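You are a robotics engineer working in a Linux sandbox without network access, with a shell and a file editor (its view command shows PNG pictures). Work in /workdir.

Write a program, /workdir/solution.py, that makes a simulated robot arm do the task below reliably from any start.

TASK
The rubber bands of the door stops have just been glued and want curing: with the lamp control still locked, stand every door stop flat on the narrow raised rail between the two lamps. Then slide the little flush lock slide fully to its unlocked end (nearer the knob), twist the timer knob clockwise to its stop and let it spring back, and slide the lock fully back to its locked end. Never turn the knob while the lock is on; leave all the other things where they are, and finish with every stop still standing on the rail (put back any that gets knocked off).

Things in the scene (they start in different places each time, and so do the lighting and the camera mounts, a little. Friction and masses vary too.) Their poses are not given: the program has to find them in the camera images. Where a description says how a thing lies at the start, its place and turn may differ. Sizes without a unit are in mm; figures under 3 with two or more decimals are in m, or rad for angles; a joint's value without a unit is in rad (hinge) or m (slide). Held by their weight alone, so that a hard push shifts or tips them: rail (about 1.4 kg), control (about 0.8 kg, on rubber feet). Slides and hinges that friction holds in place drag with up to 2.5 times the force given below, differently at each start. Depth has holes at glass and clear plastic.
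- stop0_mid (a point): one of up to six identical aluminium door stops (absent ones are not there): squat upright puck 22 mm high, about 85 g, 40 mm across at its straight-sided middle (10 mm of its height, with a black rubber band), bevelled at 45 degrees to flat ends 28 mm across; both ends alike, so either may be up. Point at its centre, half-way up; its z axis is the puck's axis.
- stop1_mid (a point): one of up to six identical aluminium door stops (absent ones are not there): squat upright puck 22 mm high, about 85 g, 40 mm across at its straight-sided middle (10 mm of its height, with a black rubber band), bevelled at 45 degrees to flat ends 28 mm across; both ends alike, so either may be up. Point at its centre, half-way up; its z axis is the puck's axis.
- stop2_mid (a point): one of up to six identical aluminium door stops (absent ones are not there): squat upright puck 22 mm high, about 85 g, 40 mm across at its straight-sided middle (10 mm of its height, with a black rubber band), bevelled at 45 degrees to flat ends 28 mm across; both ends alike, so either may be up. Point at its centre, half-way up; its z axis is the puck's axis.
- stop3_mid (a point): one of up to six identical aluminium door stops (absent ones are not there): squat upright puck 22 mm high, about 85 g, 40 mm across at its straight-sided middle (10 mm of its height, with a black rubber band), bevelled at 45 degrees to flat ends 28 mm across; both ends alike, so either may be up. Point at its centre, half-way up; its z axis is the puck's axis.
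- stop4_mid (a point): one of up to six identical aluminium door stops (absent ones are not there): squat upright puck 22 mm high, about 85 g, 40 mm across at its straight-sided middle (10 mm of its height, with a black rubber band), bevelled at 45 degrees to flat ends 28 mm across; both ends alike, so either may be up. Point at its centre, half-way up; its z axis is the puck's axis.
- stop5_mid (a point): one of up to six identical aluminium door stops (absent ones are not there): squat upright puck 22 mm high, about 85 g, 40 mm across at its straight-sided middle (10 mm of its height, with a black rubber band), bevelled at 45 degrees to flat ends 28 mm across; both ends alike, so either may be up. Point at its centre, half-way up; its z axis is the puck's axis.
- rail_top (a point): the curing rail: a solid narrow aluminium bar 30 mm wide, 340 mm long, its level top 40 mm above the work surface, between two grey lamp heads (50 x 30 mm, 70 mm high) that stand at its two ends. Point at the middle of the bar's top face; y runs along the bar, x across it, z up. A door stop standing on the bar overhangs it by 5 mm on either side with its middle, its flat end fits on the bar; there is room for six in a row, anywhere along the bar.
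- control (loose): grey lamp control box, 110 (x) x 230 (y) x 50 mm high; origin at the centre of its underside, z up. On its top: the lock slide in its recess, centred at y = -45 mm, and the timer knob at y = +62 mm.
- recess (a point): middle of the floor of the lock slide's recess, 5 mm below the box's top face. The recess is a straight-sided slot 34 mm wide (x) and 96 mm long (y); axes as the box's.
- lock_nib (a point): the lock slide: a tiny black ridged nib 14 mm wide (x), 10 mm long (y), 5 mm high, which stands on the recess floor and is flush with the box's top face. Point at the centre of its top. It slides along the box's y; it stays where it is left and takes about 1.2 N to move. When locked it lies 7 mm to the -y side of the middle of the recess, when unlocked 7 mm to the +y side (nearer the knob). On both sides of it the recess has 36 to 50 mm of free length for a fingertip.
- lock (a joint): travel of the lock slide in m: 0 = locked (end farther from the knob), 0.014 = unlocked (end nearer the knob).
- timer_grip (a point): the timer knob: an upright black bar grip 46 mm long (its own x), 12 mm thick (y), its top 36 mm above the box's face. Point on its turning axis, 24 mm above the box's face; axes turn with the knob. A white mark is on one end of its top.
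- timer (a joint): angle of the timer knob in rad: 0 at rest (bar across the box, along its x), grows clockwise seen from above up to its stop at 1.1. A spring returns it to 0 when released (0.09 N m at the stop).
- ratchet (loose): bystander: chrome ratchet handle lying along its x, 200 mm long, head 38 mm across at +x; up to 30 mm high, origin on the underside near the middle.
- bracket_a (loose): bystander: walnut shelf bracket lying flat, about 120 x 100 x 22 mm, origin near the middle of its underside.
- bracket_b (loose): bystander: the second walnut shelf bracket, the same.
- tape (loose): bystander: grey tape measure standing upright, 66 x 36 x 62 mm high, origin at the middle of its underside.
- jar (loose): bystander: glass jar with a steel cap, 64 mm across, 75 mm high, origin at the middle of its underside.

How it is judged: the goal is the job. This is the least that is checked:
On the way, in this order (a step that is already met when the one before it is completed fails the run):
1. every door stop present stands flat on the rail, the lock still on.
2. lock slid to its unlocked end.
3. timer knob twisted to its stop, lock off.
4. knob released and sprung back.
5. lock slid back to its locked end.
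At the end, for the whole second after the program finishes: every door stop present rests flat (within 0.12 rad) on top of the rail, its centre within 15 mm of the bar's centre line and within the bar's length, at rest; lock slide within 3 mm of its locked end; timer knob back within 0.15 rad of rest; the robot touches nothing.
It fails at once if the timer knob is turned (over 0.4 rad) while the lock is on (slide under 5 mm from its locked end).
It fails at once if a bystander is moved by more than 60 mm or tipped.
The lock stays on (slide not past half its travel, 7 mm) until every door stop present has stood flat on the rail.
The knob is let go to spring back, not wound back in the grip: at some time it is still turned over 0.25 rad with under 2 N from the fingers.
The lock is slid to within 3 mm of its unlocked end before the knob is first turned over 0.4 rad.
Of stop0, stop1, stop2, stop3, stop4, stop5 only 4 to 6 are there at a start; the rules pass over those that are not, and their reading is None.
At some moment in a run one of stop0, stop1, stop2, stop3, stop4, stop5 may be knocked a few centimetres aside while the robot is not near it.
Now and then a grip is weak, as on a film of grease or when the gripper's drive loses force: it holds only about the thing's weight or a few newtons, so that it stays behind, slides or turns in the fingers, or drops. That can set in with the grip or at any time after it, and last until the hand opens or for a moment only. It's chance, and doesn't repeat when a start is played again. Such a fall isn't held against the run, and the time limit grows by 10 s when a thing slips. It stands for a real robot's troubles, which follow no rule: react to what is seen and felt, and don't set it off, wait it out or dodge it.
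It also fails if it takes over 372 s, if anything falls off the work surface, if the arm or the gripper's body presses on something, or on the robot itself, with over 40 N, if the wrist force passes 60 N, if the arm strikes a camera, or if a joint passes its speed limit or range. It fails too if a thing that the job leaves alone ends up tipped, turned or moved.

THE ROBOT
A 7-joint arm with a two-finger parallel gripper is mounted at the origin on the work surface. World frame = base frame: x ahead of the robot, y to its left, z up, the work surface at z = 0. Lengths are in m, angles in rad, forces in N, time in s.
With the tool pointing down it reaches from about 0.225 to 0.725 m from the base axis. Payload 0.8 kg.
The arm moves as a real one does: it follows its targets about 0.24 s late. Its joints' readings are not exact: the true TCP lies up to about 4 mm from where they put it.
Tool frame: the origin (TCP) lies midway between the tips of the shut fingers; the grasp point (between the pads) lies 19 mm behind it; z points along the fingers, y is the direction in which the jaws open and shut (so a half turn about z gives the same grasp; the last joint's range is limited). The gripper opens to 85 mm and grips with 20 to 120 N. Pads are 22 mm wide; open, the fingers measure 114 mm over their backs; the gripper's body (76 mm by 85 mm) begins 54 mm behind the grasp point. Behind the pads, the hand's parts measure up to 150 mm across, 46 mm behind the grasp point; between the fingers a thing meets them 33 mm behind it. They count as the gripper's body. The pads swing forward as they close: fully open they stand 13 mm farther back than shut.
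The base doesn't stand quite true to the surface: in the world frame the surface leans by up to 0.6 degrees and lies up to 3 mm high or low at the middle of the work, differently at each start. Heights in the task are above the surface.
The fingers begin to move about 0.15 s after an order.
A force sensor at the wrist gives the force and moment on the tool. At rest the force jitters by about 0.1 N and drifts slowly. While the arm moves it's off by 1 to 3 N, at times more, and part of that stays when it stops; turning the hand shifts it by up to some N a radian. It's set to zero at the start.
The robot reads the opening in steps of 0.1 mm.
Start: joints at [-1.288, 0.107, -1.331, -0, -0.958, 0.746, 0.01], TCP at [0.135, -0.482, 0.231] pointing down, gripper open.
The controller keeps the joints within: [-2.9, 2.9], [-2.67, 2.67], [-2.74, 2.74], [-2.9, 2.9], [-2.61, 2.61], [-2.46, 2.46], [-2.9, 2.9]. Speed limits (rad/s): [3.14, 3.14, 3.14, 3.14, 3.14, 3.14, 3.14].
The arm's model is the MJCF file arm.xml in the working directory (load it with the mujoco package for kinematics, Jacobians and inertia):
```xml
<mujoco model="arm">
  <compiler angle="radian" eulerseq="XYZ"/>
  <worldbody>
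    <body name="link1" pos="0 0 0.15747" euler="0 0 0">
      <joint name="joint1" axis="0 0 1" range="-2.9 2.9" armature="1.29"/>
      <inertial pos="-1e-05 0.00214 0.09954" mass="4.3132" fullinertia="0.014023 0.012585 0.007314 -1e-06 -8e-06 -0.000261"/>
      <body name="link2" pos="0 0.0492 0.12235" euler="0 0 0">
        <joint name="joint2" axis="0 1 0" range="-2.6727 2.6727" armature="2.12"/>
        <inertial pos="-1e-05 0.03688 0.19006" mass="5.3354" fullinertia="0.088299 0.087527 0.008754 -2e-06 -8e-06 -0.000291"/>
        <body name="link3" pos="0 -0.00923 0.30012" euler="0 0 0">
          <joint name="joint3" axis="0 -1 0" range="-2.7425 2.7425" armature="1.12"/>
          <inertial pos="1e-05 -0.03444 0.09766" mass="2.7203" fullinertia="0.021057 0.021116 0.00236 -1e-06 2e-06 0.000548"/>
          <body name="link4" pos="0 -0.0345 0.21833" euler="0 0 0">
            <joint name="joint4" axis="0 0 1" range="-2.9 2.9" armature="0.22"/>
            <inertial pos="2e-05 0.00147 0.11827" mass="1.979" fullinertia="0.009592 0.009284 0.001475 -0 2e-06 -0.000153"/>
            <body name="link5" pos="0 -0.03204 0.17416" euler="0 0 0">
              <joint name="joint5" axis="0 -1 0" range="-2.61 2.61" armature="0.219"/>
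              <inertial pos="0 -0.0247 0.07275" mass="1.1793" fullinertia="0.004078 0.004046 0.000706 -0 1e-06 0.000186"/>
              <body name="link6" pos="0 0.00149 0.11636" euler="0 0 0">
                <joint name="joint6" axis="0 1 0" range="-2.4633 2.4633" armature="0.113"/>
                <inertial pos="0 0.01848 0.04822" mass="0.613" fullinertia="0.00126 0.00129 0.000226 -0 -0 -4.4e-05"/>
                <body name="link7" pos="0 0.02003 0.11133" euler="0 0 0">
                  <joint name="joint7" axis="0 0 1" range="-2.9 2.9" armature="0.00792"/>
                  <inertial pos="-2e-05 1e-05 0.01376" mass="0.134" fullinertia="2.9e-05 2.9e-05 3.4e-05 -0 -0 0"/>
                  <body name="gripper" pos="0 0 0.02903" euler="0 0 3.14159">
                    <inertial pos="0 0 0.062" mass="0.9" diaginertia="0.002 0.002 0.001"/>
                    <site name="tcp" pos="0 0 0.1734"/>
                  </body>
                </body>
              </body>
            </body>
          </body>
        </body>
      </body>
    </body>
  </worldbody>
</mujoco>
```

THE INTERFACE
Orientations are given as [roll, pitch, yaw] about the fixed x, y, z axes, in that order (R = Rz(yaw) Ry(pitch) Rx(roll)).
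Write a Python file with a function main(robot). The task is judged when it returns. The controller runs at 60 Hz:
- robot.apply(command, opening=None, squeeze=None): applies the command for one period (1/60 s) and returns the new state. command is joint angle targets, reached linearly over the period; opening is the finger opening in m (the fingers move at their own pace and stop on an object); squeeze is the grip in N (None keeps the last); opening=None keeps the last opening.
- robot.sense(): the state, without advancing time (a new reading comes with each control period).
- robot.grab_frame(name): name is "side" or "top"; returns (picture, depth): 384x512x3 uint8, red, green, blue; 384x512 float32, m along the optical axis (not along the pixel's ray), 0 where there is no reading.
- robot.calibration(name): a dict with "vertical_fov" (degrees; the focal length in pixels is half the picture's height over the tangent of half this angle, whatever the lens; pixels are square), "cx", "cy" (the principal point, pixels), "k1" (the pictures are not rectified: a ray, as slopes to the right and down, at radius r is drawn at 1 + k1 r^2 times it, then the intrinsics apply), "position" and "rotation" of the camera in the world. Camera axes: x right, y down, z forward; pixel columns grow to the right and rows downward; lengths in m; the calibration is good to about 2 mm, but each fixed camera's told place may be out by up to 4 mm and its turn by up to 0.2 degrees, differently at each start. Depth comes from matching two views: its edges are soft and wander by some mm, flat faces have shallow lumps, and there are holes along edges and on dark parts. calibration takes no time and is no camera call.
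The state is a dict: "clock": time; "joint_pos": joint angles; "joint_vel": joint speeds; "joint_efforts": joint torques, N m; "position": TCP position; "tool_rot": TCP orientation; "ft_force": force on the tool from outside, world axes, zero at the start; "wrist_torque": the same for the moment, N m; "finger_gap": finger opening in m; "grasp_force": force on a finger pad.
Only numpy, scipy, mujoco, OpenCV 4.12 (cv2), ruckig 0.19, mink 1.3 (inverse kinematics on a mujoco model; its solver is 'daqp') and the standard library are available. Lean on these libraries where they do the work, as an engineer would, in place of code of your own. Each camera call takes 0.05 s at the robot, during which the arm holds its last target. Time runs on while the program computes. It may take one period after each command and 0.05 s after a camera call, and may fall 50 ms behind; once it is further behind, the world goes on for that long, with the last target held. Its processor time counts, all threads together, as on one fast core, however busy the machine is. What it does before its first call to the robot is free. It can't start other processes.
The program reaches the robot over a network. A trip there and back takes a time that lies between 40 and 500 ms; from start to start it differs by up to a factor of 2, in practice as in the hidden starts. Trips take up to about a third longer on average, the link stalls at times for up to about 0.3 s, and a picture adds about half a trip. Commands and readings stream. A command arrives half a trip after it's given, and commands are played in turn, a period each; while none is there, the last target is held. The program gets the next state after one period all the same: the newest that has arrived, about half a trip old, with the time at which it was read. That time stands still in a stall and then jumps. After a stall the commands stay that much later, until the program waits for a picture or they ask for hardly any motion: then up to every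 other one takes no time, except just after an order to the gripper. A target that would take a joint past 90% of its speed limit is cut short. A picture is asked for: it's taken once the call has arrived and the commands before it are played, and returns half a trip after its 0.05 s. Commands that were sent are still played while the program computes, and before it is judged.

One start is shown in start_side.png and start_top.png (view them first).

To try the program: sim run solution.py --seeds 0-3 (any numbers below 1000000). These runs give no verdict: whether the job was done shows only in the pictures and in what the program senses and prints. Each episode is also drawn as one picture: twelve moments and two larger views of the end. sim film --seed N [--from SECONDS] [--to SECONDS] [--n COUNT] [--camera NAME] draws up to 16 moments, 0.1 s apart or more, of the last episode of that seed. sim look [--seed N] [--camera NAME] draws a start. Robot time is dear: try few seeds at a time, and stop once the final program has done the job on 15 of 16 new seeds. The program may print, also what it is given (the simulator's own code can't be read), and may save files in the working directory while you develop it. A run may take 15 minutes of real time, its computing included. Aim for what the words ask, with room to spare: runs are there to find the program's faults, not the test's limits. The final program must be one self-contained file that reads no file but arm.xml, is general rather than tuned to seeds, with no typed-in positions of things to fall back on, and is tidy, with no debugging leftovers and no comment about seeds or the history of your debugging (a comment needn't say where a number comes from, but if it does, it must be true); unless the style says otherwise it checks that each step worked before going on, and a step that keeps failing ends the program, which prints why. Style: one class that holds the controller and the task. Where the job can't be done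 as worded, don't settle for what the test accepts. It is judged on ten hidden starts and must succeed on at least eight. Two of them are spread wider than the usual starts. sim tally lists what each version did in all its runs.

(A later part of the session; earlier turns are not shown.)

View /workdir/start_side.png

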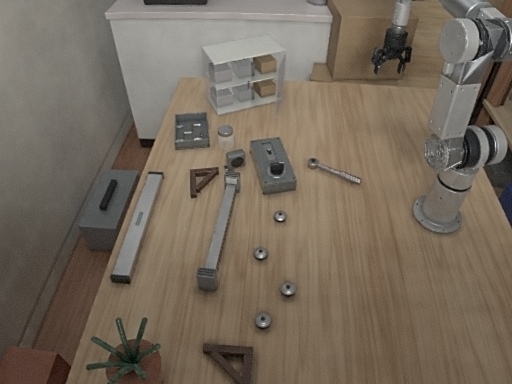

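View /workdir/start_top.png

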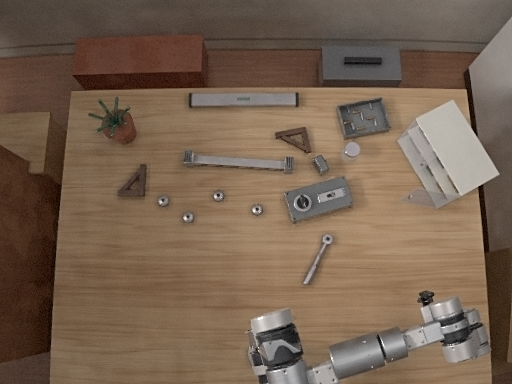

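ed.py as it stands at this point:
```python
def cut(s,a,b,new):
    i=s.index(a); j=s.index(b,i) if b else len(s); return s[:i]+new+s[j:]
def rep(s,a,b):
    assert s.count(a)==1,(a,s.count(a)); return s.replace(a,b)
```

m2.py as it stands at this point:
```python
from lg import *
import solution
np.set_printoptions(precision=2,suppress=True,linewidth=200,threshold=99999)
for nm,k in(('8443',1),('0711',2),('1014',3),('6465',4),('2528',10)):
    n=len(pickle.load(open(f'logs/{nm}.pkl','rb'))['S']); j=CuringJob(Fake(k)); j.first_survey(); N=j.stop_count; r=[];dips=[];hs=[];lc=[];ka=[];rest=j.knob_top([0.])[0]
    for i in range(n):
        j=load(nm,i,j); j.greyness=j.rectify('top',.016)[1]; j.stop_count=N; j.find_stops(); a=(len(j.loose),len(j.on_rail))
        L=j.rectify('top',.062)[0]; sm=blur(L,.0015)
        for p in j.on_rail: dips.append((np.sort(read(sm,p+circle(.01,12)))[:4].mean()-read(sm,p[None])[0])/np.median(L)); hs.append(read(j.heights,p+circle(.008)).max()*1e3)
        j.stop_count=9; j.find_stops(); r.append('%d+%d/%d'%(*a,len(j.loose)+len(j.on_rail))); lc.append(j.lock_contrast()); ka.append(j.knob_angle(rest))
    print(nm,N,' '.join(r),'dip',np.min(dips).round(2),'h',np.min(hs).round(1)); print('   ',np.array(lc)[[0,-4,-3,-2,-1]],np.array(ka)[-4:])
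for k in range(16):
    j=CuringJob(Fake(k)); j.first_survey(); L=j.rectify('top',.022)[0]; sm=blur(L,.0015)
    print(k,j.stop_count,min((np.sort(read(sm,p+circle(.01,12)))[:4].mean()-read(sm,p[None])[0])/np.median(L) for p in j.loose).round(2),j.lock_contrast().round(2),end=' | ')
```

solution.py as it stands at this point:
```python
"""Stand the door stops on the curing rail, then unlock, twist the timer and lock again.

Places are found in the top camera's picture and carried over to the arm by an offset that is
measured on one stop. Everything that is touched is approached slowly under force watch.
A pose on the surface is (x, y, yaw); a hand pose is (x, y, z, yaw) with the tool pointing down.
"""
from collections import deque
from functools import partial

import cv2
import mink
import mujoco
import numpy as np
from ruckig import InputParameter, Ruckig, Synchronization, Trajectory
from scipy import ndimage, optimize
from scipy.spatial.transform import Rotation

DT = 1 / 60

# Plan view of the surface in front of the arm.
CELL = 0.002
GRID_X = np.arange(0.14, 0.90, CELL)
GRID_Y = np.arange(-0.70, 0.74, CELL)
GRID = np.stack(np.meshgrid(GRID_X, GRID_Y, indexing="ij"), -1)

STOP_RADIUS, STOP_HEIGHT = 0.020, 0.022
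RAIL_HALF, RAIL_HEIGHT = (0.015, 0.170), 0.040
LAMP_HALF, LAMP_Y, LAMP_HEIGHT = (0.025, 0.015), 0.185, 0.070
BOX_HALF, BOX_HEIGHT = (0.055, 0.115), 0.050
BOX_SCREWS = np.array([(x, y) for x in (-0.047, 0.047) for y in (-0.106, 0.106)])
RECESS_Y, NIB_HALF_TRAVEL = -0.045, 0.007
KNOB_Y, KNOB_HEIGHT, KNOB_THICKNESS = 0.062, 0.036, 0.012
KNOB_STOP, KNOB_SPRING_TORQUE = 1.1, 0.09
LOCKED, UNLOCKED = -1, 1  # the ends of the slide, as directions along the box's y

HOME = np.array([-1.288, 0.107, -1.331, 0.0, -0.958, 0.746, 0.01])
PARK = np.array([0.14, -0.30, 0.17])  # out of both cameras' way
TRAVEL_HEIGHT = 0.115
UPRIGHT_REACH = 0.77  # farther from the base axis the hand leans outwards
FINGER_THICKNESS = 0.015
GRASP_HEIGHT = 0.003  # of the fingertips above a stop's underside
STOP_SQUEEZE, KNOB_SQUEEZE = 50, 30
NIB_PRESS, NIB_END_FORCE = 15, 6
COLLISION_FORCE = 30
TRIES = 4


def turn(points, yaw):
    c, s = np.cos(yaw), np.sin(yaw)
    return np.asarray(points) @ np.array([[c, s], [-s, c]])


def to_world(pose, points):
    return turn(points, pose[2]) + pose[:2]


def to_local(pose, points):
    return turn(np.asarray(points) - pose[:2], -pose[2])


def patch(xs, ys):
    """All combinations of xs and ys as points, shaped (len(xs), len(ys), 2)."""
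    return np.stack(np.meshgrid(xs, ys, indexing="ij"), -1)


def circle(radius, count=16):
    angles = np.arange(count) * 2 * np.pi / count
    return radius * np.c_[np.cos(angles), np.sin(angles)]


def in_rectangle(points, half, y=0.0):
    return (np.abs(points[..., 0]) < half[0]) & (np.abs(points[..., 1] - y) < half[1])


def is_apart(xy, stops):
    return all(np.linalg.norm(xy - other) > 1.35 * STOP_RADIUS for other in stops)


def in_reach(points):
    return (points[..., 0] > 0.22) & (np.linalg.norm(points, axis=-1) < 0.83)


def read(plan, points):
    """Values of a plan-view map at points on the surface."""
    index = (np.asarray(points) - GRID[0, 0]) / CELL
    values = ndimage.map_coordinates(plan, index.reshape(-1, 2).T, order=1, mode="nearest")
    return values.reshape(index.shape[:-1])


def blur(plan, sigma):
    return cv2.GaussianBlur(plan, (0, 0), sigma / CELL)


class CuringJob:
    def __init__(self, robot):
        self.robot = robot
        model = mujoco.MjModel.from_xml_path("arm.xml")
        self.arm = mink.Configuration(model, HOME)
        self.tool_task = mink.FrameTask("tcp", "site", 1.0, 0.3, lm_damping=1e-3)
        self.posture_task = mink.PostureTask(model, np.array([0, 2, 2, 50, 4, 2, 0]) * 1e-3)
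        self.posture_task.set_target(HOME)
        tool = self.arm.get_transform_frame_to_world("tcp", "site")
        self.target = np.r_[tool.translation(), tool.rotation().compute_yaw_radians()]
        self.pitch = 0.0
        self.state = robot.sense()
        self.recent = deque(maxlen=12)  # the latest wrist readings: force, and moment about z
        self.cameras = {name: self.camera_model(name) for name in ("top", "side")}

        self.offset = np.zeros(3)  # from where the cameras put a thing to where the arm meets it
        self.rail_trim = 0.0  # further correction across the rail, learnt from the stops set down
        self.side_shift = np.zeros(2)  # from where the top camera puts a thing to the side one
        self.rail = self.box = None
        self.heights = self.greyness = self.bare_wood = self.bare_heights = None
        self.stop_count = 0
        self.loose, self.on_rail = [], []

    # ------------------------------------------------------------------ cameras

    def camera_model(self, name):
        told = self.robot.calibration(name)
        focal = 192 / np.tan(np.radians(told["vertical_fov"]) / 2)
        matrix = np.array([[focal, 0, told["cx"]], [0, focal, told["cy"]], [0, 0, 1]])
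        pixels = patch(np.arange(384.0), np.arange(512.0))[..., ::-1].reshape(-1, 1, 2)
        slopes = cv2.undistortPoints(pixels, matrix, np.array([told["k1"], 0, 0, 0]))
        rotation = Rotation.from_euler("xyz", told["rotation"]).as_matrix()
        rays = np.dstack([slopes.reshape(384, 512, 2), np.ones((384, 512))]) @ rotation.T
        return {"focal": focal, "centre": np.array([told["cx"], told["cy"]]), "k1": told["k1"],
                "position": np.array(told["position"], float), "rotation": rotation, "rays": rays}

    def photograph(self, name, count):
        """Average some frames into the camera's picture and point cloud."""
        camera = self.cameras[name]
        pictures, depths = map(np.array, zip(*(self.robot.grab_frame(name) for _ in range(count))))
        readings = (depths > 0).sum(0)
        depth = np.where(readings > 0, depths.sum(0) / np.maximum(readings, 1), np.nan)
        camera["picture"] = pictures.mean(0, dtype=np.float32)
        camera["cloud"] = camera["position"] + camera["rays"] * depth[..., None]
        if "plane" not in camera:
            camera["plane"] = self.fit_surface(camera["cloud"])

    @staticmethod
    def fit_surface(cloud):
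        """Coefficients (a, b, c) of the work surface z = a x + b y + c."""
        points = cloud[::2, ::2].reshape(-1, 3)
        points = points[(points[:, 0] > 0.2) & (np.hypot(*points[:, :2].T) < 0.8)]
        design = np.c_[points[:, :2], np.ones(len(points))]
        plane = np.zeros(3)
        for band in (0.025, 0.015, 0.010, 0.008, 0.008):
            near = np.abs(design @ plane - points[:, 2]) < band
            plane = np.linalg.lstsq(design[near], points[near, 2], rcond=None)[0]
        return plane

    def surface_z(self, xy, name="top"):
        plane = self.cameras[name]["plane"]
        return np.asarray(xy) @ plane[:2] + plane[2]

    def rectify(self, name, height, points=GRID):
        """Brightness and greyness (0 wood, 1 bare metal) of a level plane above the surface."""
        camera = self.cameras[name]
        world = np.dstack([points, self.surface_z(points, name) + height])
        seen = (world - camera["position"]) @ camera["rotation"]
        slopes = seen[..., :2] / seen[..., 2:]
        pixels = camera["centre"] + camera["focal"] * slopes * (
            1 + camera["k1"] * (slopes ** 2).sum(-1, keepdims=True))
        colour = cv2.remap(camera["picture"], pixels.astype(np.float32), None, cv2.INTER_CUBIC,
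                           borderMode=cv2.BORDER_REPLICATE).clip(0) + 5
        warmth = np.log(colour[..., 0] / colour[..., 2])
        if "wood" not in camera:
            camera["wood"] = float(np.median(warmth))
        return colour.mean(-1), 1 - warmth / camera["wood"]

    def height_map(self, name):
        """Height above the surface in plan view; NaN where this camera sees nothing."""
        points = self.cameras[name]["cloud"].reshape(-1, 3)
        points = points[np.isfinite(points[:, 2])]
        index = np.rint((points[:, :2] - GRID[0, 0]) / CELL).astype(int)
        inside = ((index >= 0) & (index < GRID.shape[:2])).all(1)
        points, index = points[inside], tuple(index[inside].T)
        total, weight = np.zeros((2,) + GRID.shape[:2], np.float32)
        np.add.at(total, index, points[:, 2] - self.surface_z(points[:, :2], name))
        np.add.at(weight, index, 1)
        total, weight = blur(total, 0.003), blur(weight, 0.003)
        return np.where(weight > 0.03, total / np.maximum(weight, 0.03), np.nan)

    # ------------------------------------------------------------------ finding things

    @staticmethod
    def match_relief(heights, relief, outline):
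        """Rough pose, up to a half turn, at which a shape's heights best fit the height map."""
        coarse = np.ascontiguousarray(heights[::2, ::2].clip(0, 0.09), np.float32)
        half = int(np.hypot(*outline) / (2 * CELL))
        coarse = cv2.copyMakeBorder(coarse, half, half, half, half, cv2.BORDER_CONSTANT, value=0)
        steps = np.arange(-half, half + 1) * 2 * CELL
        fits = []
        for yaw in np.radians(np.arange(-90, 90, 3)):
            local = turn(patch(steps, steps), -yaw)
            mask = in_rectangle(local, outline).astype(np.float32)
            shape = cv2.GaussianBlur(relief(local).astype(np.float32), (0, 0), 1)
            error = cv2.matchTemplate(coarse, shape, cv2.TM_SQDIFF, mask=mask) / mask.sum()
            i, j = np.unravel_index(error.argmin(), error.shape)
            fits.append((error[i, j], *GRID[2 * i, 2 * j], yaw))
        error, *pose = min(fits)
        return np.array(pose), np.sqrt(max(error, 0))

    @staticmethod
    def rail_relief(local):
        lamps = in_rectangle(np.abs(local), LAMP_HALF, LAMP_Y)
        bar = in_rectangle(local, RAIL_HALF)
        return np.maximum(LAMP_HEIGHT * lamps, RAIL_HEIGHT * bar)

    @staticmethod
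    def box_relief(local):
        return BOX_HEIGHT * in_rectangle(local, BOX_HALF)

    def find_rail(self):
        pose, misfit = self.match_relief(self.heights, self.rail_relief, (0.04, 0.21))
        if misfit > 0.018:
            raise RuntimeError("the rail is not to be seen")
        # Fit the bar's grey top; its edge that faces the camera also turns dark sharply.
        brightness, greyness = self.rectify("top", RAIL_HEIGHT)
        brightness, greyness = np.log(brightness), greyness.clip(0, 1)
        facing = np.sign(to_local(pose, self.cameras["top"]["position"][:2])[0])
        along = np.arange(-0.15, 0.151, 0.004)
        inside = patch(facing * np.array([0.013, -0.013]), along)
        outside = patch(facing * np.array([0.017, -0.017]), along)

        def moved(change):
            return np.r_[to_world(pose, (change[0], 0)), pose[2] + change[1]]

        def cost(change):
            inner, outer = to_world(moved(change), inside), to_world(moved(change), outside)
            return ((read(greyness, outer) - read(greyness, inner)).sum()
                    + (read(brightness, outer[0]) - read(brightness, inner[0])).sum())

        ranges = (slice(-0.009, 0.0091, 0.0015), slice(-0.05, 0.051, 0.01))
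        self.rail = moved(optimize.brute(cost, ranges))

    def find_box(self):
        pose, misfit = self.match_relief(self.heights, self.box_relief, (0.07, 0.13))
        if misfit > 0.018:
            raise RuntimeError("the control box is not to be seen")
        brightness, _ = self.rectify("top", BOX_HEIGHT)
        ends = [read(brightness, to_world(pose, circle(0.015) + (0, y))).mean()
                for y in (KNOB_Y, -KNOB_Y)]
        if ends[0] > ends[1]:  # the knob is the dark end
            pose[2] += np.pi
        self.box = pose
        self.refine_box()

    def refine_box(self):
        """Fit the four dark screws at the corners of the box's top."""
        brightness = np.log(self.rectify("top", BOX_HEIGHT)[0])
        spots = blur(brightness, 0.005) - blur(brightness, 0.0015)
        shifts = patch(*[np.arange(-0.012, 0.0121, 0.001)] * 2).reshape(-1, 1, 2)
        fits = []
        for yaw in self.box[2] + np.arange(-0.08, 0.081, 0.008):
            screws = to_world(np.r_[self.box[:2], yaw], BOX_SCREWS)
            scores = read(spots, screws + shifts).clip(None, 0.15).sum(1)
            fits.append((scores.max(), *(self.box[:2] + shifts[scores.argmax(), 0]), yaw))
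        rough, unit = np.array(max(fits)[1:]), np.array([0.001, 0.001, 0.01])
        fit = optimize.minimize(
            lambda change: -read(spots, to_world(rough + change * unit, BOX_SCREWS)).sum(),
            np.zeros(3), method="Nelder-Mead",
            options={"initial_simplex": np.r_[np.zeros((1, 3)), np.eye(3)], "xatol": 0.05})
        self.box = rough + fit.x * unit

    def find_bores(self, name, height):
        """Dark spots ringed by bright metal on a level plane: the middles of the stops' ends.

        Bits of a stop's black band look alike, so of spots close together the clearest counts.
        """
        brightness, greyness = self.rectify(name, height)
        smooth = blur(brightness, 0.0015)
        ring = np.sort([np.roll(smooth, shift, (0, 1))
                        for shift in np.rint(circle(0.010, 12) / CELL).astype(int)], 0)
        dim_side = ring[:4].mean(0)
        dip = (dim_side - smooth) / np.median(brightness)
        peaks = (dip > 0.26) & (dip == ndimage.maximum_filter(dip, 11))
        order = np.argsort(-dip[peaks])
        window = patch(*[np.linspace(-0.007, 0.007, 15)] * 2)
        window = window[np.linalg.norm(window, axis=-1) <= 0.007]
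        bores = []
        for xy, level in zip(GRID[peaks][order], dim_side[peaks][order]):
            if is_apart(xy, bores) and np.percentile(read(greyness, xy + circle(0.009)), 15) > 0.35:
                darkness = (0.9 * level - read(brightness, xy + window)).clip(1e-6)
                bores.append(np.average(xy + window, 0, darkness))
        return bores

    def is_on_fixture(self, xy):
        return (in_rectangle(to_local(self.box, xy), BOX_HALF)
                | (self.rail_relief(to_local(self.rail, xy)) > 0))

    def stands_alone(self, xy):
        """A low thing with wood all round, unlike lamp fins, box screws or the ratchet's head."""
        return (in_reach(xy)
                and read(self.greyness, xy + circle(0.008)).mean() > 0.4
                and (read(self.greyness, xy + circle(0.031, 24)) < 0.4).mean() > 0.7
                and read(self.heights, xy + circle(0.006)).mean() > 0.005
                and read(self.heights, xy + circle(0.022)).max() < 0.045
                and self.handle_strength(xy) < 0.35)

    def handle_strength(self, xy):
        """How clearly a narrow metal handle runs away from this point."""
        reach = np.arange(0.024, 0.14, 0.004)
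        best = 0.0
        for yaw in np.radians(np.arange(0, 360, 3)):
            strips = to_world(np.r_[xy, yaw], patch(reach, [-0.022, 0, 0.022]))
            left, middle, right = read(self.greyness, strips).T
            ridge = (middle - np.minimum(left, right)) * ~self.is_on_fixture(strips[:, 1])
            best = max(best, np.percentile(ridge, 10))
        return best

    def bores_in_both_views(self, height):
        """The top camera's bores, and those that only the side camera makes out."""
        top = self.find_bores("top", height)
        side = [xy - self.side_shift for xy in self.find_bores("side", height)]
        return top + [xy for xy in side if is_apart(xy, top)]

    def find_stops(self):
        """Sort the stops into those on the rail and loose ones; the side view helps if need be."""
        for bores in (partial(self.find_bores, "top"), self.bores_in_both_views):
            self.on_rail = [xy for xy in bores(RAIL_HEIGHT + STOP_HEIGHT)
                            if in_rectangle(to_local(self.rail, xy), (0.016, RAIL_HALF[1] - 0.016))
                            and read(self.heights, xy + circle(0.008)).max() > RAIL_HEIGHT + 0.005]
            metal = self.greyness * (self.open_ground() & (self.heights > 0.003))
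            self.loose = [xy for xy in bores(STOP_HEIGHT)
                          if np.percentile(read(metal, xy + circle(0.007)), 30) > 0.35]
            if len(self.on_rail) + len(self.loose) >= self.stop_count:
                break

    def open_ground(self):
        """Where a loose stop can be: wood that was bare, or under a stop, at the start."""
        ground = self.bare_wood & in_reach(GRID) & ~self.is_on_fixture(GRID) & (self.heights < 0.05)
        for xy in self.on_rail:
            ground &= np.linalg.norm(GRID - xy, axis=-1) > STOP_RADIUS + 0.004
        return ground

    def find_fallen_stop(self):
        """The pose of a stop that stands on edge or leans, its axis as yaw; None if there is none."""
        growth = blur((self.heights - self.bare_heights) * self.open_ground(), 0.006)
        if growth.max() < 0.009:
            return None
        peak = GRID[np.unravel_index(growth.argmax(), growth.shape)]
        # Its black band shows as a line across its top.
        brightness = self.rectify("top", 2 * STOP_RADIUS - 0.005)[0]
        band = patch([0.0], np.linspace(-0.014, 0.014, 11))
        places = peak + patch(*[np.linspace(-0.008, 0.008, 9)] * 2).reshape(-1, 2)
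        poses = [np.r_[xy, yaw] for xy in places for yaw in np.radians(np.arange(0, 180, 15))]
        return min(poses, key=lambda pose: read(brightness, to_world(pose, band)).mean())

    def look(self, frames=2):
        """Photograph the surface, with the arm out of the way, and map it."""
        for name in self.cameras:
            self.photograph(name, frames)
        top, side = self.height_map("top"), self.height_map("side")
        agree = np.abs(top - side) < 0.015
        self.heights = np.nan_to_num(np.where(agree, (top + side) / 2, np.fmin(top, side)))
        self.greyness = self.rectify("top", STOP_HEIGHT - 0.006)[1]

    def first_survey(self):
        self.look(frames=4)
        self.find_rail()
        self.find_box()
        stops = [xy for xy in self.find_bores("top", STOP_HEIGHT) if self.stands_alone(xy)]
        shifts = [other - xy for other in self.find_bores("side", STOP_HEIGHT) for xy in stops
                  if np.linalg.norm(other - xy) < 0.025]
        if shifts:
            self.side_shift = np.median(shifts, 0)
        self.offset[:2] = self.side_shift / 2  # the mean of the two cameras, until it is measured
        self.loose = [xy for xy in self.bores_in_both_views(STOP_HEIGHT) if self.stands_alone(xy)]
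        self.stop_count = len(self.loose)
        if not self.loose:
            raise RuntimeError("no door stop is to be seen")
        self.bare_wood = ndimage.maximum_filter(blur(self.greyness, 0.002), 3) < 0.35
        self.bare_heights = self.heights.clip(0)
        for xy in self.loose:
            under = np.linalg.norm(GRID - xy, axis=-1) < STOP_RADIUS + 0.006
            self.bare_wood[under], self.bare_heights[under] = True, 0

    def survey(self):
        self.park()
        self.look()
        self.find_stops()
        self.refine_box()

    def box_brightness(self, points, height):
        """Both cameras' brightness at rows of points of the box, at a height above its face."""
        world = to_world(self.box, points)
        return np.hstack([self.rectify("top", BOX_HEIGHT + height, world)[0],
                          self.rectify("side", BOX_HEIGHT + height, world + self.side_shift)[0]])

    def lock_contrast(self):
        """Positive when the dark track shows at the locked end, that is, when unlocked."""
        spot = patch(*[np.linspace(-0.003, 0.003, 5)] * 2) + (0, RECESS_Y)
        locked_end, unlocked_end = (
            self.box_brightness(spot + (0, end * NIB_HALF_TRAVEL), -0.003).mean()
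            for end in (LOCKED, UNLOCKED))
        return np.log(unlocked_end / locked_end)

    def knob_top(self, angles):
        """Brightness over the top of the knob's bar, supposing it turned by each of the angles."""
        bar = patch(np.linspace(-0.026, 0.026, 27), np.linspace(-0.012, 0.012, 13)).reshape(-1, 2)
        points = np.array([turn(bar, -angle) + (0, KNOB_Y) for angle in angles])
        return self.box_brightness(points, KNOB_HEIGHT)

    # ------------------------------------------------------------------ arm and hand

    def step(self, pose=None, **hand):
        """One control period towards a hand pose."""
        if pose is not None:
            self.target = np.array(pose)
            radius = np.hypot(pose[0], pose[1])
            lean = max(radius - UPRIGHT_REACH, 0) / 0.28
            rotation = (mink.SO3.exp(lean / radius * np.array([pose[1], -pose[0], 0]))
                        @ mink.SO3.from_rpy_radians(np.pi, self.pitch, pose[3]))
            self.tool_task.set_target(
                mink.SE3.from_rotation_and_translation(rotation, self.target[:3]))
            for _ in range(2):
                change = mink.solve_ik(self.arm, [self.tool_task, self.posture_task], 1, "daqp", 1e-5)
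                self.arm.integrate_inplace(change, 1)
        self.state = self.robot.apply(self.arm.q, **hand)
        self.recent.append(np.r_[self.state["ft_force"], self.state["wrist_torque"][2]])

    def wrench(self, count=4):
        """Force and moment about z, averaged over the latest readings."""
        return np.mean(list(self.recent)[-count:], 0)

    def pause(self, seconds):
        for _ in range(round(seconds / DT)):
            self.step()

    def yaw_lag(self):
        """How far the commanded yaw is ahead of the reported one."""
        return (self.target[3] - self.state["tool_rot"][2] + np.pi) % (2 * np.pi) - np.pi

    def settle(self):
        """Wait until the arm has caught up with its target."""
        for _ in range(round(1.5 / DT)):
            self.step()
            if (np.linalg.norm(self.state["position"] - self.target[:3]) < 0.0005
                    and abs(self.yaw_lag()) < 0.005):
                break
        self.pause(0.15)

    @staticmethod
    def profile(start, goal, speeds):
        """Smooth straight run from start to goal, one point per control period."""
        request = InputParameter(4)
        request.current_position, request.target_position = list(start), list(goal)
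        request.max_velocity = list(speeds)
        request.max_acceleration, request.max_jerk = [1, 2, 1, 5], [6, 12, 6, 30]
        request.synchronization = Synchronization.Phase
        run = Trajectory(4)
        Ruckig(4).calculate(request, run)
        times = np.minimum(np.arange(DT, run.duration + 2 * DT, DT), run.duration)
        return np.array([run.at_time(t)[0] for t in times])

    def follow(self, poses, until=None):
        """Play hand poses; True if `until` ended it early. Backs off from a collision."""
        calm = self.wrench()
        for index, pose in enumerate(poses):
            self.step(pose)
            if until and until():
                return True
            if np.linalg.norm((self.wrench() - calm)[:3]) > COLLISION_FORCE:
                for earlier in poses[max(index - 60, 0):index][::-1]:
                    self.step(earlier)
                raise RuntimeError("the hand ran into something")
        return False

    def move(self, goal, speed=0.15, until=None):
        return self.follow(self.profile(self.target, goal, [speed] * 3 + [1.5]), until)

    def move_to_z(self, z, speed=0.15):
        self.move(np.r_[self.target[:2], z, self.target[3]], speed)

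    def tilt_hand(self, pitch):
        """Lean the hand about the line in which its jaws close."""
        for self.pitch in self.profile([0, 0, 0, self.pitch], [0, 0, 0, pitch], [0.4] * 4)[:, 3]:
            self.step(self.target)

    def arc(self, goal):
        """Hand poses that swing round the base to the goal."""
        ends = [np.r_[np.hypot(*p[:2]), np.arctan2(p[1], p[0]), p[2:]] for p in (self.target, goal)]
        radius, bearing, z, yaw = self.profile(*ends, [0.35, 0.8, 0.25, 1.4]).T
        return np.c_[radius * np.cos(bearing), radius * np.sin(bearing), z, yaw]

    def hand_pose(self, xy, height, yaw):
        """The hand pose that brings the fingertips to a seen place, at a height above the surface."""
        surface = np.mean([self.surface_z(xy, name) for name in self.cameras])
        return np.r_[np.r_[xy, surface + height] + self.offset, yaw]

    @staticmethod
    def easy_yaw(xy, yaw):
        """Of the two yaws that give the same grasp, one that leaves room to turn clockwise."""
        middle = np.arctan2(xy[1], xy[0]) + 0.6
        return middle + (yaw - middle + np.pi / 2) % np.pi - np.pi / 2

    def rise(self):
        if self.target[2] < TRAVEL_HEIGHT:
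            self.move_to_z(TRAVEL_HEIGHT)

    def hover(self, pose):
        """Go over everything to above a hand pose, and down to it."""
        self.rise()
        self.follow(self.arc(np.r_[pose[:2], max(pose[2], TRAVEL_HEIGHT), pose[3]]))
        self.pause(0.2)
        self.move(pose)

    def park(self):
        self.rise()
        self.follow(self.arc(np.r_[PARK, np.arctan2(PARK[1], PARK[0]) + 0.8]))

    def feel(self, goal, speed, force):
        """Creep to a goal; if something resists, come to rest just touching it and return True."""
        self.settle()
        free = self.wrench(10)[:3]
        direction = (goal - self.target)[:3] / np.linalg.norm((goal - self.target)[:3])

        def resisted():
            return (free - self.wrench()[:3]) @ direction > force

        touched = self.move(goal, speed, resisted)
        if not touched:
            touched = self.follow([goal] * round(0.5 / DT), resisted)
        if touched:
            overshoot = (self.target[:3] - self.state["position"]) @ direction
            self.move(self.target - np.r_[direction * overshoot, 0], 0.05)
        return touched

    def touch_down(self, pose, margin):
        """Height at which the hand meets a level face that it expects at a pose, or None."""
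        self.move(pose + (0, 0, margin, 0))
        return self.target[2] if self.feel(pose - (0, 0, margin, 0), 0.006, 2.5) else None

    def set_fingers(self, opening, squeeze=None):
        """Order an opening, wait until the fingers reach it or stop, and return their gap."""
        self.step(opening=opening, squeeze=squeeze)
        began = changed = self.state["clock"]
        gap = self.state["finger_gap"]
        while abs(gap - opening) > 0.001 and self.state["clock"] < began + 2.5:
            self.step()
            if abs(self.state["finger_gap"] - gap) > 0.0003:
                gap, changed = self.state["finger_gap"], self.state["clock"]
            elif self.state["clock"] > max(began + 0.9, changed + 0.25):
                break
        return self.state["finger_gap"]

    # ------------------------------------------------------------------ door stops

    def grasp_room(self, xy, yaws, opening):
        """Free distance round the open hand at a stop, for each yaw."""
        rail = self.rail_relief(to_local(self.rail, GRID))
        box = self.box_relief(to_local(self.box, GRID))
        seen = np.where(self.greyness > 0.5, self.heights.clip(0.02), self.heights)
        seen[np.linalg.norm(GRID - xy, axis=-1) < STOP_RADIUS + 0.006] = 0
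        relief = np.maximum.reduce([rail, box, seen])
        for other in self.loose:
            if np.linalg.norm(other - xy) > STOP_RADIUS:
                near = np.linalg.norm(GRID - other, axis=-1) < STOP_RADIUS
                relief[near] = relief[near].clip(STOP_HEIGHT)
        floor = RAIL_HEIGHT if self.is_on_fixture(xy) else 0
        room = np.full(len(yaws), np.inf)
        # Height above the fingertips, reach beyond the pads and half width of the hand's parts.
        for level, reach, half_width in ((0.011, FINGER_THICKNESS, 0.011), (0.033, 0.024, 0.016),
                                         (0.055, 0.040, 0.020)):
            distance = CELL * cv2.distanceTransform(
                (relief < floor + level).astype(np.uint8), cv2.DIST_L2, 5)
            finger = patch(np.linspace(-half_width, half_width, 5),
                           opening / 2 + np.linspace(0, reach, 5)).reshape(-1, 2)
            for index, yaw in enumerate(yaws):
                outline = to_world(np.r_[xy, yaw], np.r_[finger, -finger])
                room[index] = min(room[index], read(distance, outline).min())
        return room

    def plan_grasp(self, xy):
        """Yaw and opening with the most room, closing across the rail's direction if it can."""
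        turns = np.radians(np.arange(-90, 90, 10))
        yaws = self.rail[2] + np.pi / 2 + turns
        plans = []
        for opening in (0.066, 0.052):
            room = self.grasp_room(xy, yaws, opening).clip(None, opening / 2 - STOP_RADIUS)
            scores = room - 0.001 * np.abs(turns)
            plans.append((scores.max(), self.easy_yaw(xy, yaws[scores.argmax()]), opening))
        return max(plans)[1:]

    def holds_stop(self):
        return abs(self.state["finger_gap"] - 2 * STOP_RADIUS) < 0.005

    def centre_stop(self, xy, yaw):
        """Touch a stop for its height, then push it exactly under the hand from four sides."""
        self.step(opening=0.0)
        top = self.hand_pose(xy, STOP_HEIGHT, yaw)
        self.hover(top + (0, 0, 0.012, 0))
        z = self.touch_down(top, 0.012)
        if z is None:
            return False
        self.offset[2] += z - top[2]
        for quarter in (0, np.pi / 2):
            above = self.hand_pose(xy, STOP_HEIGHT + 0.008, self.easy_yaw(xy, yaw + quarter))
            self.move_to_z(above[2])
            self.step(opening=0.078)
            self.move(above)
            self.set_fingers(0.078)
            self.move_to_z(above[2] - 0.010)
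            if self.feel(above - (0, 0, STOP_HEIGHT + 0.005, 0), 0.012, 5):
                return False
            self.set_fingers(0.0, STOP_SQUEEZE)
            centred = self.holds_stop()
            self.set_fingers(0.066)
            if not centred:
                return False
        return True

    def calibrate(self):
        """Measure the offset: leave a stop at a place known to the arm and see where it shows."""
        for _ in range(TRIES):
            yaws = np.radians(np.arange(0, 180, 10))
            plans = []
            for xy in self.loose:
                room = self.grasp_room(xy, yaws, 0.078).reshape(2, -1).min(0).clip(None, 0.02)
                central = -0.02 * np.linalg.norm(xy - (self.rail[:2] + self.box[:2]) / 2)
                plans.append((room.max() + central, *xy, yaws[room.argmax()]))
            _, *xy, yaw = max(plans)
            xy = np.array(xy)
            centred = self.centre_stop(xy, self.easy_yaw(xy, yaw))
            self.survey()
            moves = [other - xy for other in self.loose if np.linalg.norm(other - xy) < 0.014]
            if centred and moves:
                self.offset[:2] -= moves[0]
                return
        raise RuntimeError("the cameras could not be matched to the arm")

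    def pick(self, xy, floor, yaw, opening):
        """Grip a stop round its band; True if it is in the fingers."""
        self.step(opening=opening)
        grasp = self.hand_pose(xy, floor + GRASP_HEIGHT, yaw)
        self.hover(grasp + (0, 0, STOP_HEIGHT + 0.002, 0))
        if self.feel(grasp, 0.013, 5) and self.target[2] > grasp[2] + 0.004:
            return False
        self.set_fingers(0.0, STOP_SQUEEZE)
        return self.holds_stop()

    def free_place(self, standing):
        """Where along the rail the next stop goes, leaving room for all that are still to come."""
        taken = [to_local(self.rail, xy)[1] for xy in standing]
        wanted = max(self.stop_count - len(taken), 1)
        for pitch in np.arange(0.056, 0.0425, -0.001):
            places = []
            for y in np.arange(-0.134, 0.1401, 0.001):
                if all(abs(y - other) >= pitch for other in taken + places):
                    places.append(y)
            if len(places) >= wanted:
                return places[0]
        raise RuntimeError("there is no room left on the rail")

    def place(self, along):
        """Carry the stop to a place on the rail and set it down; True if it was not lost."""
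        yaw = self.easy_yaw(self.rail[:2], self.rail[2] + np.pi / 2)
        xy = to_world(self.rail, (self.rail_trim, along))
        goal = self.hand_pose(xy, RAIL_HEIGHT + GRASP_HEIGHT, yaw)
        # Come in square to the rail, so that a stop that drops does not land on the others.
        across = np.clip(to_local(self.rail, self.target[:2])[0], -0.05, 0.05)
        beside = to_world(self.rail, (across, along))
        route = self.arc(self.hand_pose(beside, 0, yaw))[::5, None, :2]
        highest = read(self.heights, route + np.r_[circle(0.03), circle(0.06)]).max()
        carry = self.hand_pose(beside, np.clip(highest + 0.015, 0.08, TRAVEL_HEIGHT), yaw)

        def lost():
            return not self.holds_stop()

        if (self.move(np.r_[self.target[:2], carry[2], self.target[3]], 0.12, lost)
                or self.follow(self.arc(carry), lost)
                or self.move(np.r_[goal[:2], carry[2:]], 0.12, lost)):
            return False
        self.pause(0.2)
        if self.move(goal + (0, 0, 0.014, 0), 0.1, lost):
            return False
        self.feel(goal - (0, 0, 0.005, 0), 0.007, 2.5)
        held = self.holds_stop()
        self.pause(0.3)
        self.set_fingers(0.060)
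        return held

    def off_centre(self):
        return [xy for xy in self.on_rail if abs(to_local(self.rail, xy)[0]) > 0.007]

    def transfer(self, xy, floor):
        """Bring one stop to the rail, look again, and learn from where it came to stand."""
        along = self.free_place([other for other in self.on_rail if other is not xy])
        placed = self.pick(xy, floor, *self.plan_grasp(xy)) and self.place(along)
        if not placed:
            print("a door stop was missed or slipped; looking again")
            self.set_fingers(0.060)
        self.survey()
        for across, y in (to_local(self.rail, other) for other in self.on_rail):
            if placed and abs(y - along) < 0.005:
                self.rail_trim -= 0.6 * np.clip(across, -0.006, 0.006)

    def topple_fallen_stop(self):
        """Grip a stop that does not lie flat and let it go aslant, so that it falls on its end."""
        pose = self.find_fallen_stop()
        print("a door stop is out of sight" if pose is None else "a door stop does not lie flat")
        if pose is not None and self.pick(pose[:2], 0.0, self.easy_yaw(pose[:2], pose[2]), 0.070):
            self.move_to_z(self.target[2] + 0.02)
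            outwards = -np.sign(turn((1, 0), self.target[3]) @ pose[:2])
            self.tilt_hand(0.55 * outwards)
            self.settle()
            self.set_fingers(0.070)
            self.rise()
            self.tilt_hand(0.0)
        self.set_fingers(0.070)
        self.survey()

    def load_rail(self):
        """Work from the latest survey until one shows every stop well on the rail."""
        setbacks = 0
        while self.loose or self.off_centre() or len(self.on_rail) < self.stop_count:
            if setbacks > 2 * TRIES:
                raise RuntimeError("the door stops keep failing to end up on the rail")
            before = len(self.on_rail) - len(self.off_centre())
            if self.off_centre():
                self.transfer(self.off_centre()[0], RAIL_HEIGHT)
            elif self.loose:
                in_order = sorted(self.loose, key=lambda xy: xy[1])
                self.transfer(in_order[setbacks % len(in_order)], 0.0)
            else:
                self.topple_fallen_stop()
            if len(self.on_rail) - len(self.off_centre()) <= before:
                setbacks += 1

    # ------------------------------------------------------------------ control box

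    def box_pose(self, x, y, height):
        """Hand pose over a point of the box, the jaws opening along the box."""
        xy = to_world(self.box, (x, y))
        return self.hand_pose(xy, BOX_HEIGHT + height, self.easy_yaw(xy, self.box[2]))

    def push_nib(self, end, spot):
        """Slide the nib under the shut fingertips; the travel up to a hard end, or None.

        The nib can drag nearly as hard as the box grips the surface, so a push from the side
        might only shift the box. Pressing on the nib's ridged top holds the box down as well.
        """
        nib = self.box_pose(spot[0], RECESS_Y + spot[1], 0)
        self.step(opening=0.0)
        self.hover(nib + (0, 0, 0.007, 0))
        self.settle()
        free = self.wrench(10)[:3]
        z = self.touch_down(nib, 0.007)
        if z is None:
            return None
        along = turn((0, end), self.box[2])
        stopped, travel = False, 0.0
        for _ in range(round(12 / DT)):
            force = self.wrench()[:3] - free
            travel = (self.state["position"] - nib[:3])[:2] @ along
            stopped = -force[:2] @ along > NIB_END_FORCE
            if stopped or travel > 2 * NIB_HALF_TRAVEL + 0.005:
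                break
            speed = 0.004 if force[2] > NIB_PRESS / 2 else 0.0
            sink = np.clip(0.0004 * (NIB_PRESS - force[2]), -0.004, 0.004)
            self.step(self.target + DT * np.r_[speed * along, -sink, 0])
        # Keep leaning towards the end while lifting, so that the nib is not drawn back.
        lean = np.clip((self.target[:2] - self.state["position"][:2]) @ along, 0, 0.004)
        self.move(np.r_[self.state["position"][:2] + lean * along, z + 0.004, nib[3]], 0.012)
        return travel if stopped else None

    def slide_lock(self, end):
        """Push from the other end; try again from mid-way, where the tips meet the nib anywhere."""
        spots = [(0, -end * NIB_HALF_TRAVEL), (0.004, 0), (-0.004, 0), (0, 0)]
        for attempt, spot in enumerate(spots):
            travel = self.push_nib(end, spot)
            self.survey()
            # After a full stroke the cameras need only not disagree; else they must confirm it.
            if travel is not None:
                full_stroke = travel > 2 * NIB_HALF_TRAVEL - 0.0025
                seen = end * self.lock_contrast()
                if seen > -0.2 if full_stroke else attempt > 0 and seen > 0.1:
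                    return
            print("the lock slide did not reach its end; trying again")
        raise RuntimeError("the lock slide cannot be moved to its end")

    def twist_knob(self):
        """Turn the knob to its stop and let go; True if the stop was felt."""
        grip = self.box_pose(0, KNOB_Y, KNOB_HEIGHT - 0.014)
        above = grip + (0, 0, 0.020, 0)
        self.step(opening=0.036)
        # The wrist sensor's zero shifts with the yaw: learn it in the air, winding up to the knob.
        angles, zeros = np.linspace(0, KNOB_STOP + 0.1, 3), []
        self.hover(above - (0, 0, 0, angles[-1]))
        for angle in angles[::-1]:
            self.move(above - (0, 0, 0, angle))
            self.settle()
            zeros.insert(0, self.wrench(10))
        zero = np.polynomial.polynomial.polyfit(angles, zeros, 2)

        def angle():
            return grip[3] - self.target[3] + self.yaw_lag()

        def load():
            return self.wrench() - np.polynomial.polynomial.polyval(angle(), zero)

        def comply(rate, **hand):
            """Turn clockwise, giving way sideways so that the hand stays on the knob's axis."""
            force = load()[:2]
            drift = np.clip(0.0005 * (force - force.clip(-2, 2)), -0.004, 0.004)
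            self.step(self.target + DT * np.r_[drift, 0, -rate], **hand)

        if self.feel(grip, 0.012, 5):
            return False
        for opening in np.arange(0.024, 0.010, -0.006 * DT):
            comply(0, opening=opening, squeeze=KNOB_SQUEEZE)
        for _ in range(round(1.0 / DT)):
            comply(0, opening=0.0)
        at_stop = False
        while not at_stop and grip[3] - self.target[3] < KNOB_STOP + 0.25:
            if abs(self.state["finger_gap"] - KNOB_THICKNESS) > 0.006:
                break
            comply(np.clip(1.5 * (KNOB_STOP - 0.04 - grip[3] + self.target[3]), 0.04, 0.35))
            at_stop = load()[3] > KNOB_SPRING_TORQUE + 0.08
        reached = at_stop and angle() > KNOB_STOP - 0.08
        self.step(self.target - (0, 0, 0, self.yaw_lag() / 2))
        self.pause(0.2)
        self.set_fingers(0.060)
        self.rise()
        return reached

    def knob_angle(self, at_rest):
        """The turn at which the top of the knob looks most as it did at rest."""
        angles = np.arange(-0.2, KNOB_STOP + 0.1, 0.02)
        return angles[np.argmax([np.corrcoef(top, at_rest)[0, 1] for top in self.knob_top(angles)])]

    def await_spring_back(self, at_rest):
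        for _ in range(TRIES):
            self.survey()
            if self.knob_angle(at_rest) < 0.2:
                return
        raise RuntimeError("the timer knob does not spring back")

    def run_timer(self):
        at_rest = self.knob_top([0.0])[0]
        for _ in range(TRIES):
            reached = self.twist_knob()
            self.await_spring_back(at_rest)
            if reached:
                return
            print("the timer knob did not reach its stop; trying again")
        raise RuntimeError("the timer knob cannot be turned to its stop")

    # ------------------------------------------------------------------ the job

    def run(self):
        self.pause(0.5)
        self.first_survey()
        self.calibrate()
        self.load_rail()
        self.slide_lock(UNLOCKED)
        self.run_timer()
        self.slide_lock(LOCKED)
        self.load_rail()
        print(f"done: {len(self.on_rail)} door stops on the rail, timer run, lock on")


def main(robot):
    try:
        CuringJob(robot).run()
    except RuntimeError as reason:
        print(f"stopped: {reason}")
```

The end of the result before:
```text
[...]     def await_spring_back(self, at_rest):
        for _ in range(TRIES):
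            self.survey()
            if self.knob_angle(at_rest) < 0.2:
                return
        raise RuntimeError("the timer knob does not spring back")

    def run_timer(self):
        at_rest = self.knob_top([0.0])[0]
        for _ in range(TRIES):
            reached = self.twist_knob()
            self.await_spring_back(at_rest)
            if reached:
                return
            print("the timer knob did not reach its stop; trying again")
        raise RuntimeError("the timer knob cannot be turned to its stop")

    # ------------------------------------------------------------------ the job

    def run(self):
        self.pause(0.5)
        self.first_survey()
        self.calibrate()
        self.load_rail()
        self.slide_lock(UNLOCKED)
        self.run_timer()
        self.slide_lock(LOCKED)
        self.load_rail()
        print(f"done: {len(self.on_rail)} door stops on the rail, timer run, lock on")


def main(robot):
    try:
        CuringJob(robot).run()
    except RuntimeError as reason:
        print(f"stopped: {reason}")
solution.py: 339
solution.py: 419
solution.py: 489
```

```bash
cd /workdir; python - <<'E'
from ed import *
s=open('solution.py').read()
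s=rep(s,"def is_apart(xy, stops):\n    return all(np.linalg.norm(xy - other) > 1.35 * STOP_RADIUS for other in stops)","def is_apart(xy, others, distance):\n    return all(np.linalg.norm(xy - other) > distance for other in others)")
s=rep(s,"            if is_apart(xy, bores) and np.percentile(read(greyness, xy + circle(0.009)), 15) > 0.35:\n","            metal_around = np.percentile(read(greyness, xy + circle(0.009)), 15) > 0.35\n            if metal_around and is_apart(xy, bores, 0.027):\n")
s=rep(s,"is_apart(xy, top)]","is_apart(xy, top, 0.036)]")
s=rep(s,'"""Average some frames into the','"""Merge some frames into the')
s=rep(s,"pictures.mean(0, dtype=np.float32)","np.median(pictures, 0).astype(np.float32)")
s=rep(s,"self.look(frames=4)","self.look(frames=5)")
s=rep(s,'"""The pose of a stop that stands on edge or leans, its axis as yaw; None if there is none."""','"""The pose of a stop that stands on edge or leans, with its axis as yaw, or None."""')
s=rep(s,'"""The hand pose that brings the fingertips to a seen place, at a height above the surface."""','"""The hand pose that puts the fingertips at a seen place and height above the surface."""')
s=rep(s,'''            for _ in range(2):
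                change = mink.solve_ik(self.arm, [self.tool_task, self.posture_task], 1, "daqp", 1e-5)
                self.arm.integrate_inplace(change, 1)
''','''            tasks = [self.tool_task, self.posture_task]
            for _ in range(2):
                self.arm.integrate_inplace(mink.solve_ik(self.arm, tasks, 1, "daqp", 1e-5), 1)
''')
s=rep(s,'''        for self.pitch in self.profile([0, 0, 0, self.pitch], [0, 0, 0, pitch], [0.4] * 4)[:, 3]:
''','''        for point in self.profile([0, 0, 0, self.pitch], [0, 0, 0, pitch], [0.4] * 4):
            self.pitch = point[3]
''')
s=rep(s,'"""Order an opening, wait until the fingers reach it or stop, and return their gap."""','"""Order an opening and wait until the fingers reach it or stop."""')
s=rep(s,'''                break
        return self.state["finger_gap"]
''','''                break
''')
s=cut(s,"            above = self.hand_pose(xy, STOP_HEIGHT + 0.008","            self.set_fingers(0.0, STOP_SQUEEZE)\n            centred",'''            grasp = self.hand_pose(xy, GRASP_HEIGHT, self.easy_yaw(xy, yaw + quarter))
            above = grasp + (0, 0, BOX_HEIGHT + 0.005, 0)
            self.move_to_z(above[2])
            self.step(opening=0.078)
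            self.move(above)
            self.set_fingers(0.078)
            self.move_to_z(grasp[2] + STOP_HEIGHT - 0.004)
            if self.feel(grasp, 0.012, 5):
                return False
''')
s=rep(s,'''        for _ in range(TRIES):
            yaws = np.radians(np.arange(0, 180, 10))
            plans = []
''','''        yaws = np.radians(np.arange(0, 180, 10))
        for attempt in range(TRIES):
            # Prefer a stop with room for both grips that lies between the rail and the box.
            plans = []
''')
s=rep(s,"            _, *xy, yaw = max(plans)\n","            _, *xy, yaw = sorted(plans, reverse=True)[attempt % len(plans)]\n")
s=rep(s,'''            # After a full stroke the cameras need only not disagree; else they must confirm it.
            if travel is not None:
                full_stroke = travel > 2 * NIB_HALF_TRAVEL - 0.0025
                seen = end * self.lock_contrast()
                if seen > -0.2 if full_stroke else attempt > 0 and seen > 0.1:
                    return
''','''            if travel is not None:
                # After a full stroke the cameras need only not disagree; else they must confirm it.
                seen = end * self.lock_contrast()
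                full_stroke = travel > 2 * NIB_HALF_TRAVEL - 0.0025
                if (full_stroke and seen > -0.2) or (attempt > 0 and seen > 0.1):
                    state = "off" if end == UNLOCKED else "on"
                    print(f"lock {state}: its end was felt after {1000 * travel:.1f} mm")
                    return
''')
s=rep(s,'''        for angle in angles[::-1]:
            self.move(above - (0, 0, 0, angle))''','''        for wound in angles[::-1]:
            self.move(above - (0, 0, 0, wound))''')
s=rep(s,"learn it in the air, winding up to the knob.","learn it in the air above the knob.")
s=rep(s,'''            if reached:
                return
''','''            if reached:
                print("the timer knob was turned to its stop and has sprung back")
                return
''')
s=rep(s,'''                setbacks += 1
''','''                setbacks += 1
            print(f"{len(self.on_rail)} of {self.stop_count} door stops are on the rail")
''')
s=rep(s,'''        print(f"done: {len(self.on_rail)} door stops on the rail, timer run, lock on")''','''        worst = max(abs(to_local(self.rail, xy)[0]) for xy in self.on_rail)
        print(f"done: {len(self.on_rail)} door stops stand within {1000 * worst:.1f} mm "
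              "of the rail's centre line")''')
s=rep(s,"BOX_SCREWS = np.array(","# The screws in the corners of the box's top, as measured in the top camera's pictures.\nBOX_SCREWS = np.array(")
s=rep(s,"import deque\nfrom functools import partial\n","import deque\nfrom functools import partial\n")
open('solution.py','w').write(s)
E
awk 'length>100{print FILENAME": "FNR}' solution.py; python m2.py | cut -c1-200; time sim run solution.py --seeds 100-103
```

```text
8443 5 5+0/5 5+0/5 4+1/5 3+2/5 2+3/5 1+4/5 0+5/5 0+5/5 0+5/5 0+5/5 dip 0.39 h 53.7
    [-1.11 -1.07  0.78  0.75 -1.06] [-0.   -0.   -0.02 -0.02]
0711 6 6+0/6 6+0/6 5+1/6 4+2/6 3+3/6 3+3/6 3+3/6 3+3/6 3+3/6 3+3/6 3+3/6 3+3/6 2+4/6 3+3/6 2+4/6 1+5/6 0+6/6 0+6/6 0+6/6 0+6/6 dip 0.79 h 56.4
    [-1.08 -0.84  0.17  0.26 -0.61] [-0.04 -0.04  0.04  0.04]
1014 4 4+0/4 4+0/4 4+0/4 3+1/4 2+2/4 1+3/4 0+4/4 0+4/4 0+4/4 0+4/4 1+3/4 0+4/4 dip 0.67 h 57.2
    [-0.65  0.59 -0.38 -0.39 -0.44] [0.08 0.08 0.08 0.08]
6465 6 6+0/6 6+0/6 5+1/6 4+2/6 3+3/6 2+4/6 1+5/6 0+6/6 0+6/6 0+6/6 0+6/6 dip 0.67 h 57.0
    [-0.79 -0.78  0.78  0.58 -0.95] [-0.   -0.    0.04  0.02]
2528 5 5+0/5 5+0/5 5+0/5 4+1/5 4+1/5 3+2/5 2+3/5 1+4/5 0+5/5 0+5/5 0+5/5 dip 0.64 h 54.3
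    [-0.73 -0.72 -0.73  0.65 -0.74] [-0. -0. -0. -0.]
0 6 0.77 -0.99 | 1 5 0.38 -1.09 | 2 6 0.63 -1.04 | 3 4 0.64 -0.56 | 4 6 0.67 -0.82 | 5 4 0.52 -1.19 | 6 6 0.47 -0.75 | 7 5 0.55 -0.94 | 8 4 0.82 -0.96 | 9 4 0.41 -0.82 | 10 5 0.6 -0.72 | 11 4 0.5 -0.9
seed 100: ran (207.09 s, 3.88 s of it while the program computed)
  peaks (forces smoothed over 0.04 s; joint_speed as a share of its limit): {'wrist_N': 18.26, 'joint_speed': 0.48}
  printed:
    1 of 5 door stops are on the rail
    2 of 5 door stops are on the rail
    3 of 5 door stops are on the rail
    4 of 5 door stops are on the rail
    5 of 5 door stops are on the rail
    lock off: its end was felt after 12.9 mm
    the timer knob was turned to its stop and has sprung back
    lock on: its end was felt after 14.3 mm
    done: 5 door stops stand within 3.2 mm of the rail's centre line
seed 101: ran (205.14 s, 3.82 s of it while the program computed)
  peaks (forces smoothed over 0.04 s; joint_speed as a share of its limit): {'wrist_N': 18.01, 'joint_speed': 0.65}
  printed:
    1 of 6 door stops are on the rail
    2 of 6 door stops are on the rail
    3 of 6 door stops are on the rail
    4 of 6 door stops are on the rail
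    5 of 6 door stops are on the rail
    6 of 6 door stops are on the rail
    lock off: its end was felt after 14.3 mm
    the timer knob was turned to its stop and has sprung back
    lock on: its end was felt after 14.3 mm
    done: 6 door stops stand within 0.9 mm of the rail's centre line
seed 102: ran (166.21 s, 3.49 s of it while the program computed)
  peaks (forces smoothed over 0.04 s; joint_speed as a share of its limit): {'wrist_N': 18.26, 'joint_speed': 0.5}
  printed:
    1 of 4 door stops are on the rail
    2 of 4 door stops are on the rail
    3 of 4 door stops are on the rail
    4 of 4 door stops are on the rail
    lock off: its end was felt after 14.1 mm
    the timer knob was turned to its stop and has sprung back
    lock on: its end was felt after 14.3 mm
    done: 4 door stops stand within 0.4 mm of the rail's centre line
seed 103: ran (162.17 s, 3.14 s of it while the program computed)
  peaks (forces smoothed over 0.04 s; joint_speed as a share of its limit): {'wrist_N': 18.28, 'joint_speed': 0.49}
  printed:
    1 of 4 door stops are on the rail
    2 of 4 door stops are on the rail
    3 of 4 door stops are on the rail
    4 of 4 door stops are on the rail
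    lock off: its end was felt after 13.6 mm
    the timer knob was turned to its stop and has sprung back
    lock on: its end was felt after 14.2 mm
    done: 4 door stops stand within 1.3 mm of the rail's centre line
seed 100 drawn, picture: /workdir/pics/film_33_100.png
seed 101 drawn, picture: /workdir/pics/film_33_101.png
seed 102 drawn, picture: /workdir/pics/film_33_102.png
seed 103 drawn, picture: /workdir/pics/film_33_103.png
4 run

real	5m3.795s
user	0m0.032s
sys	0m0.004s
```

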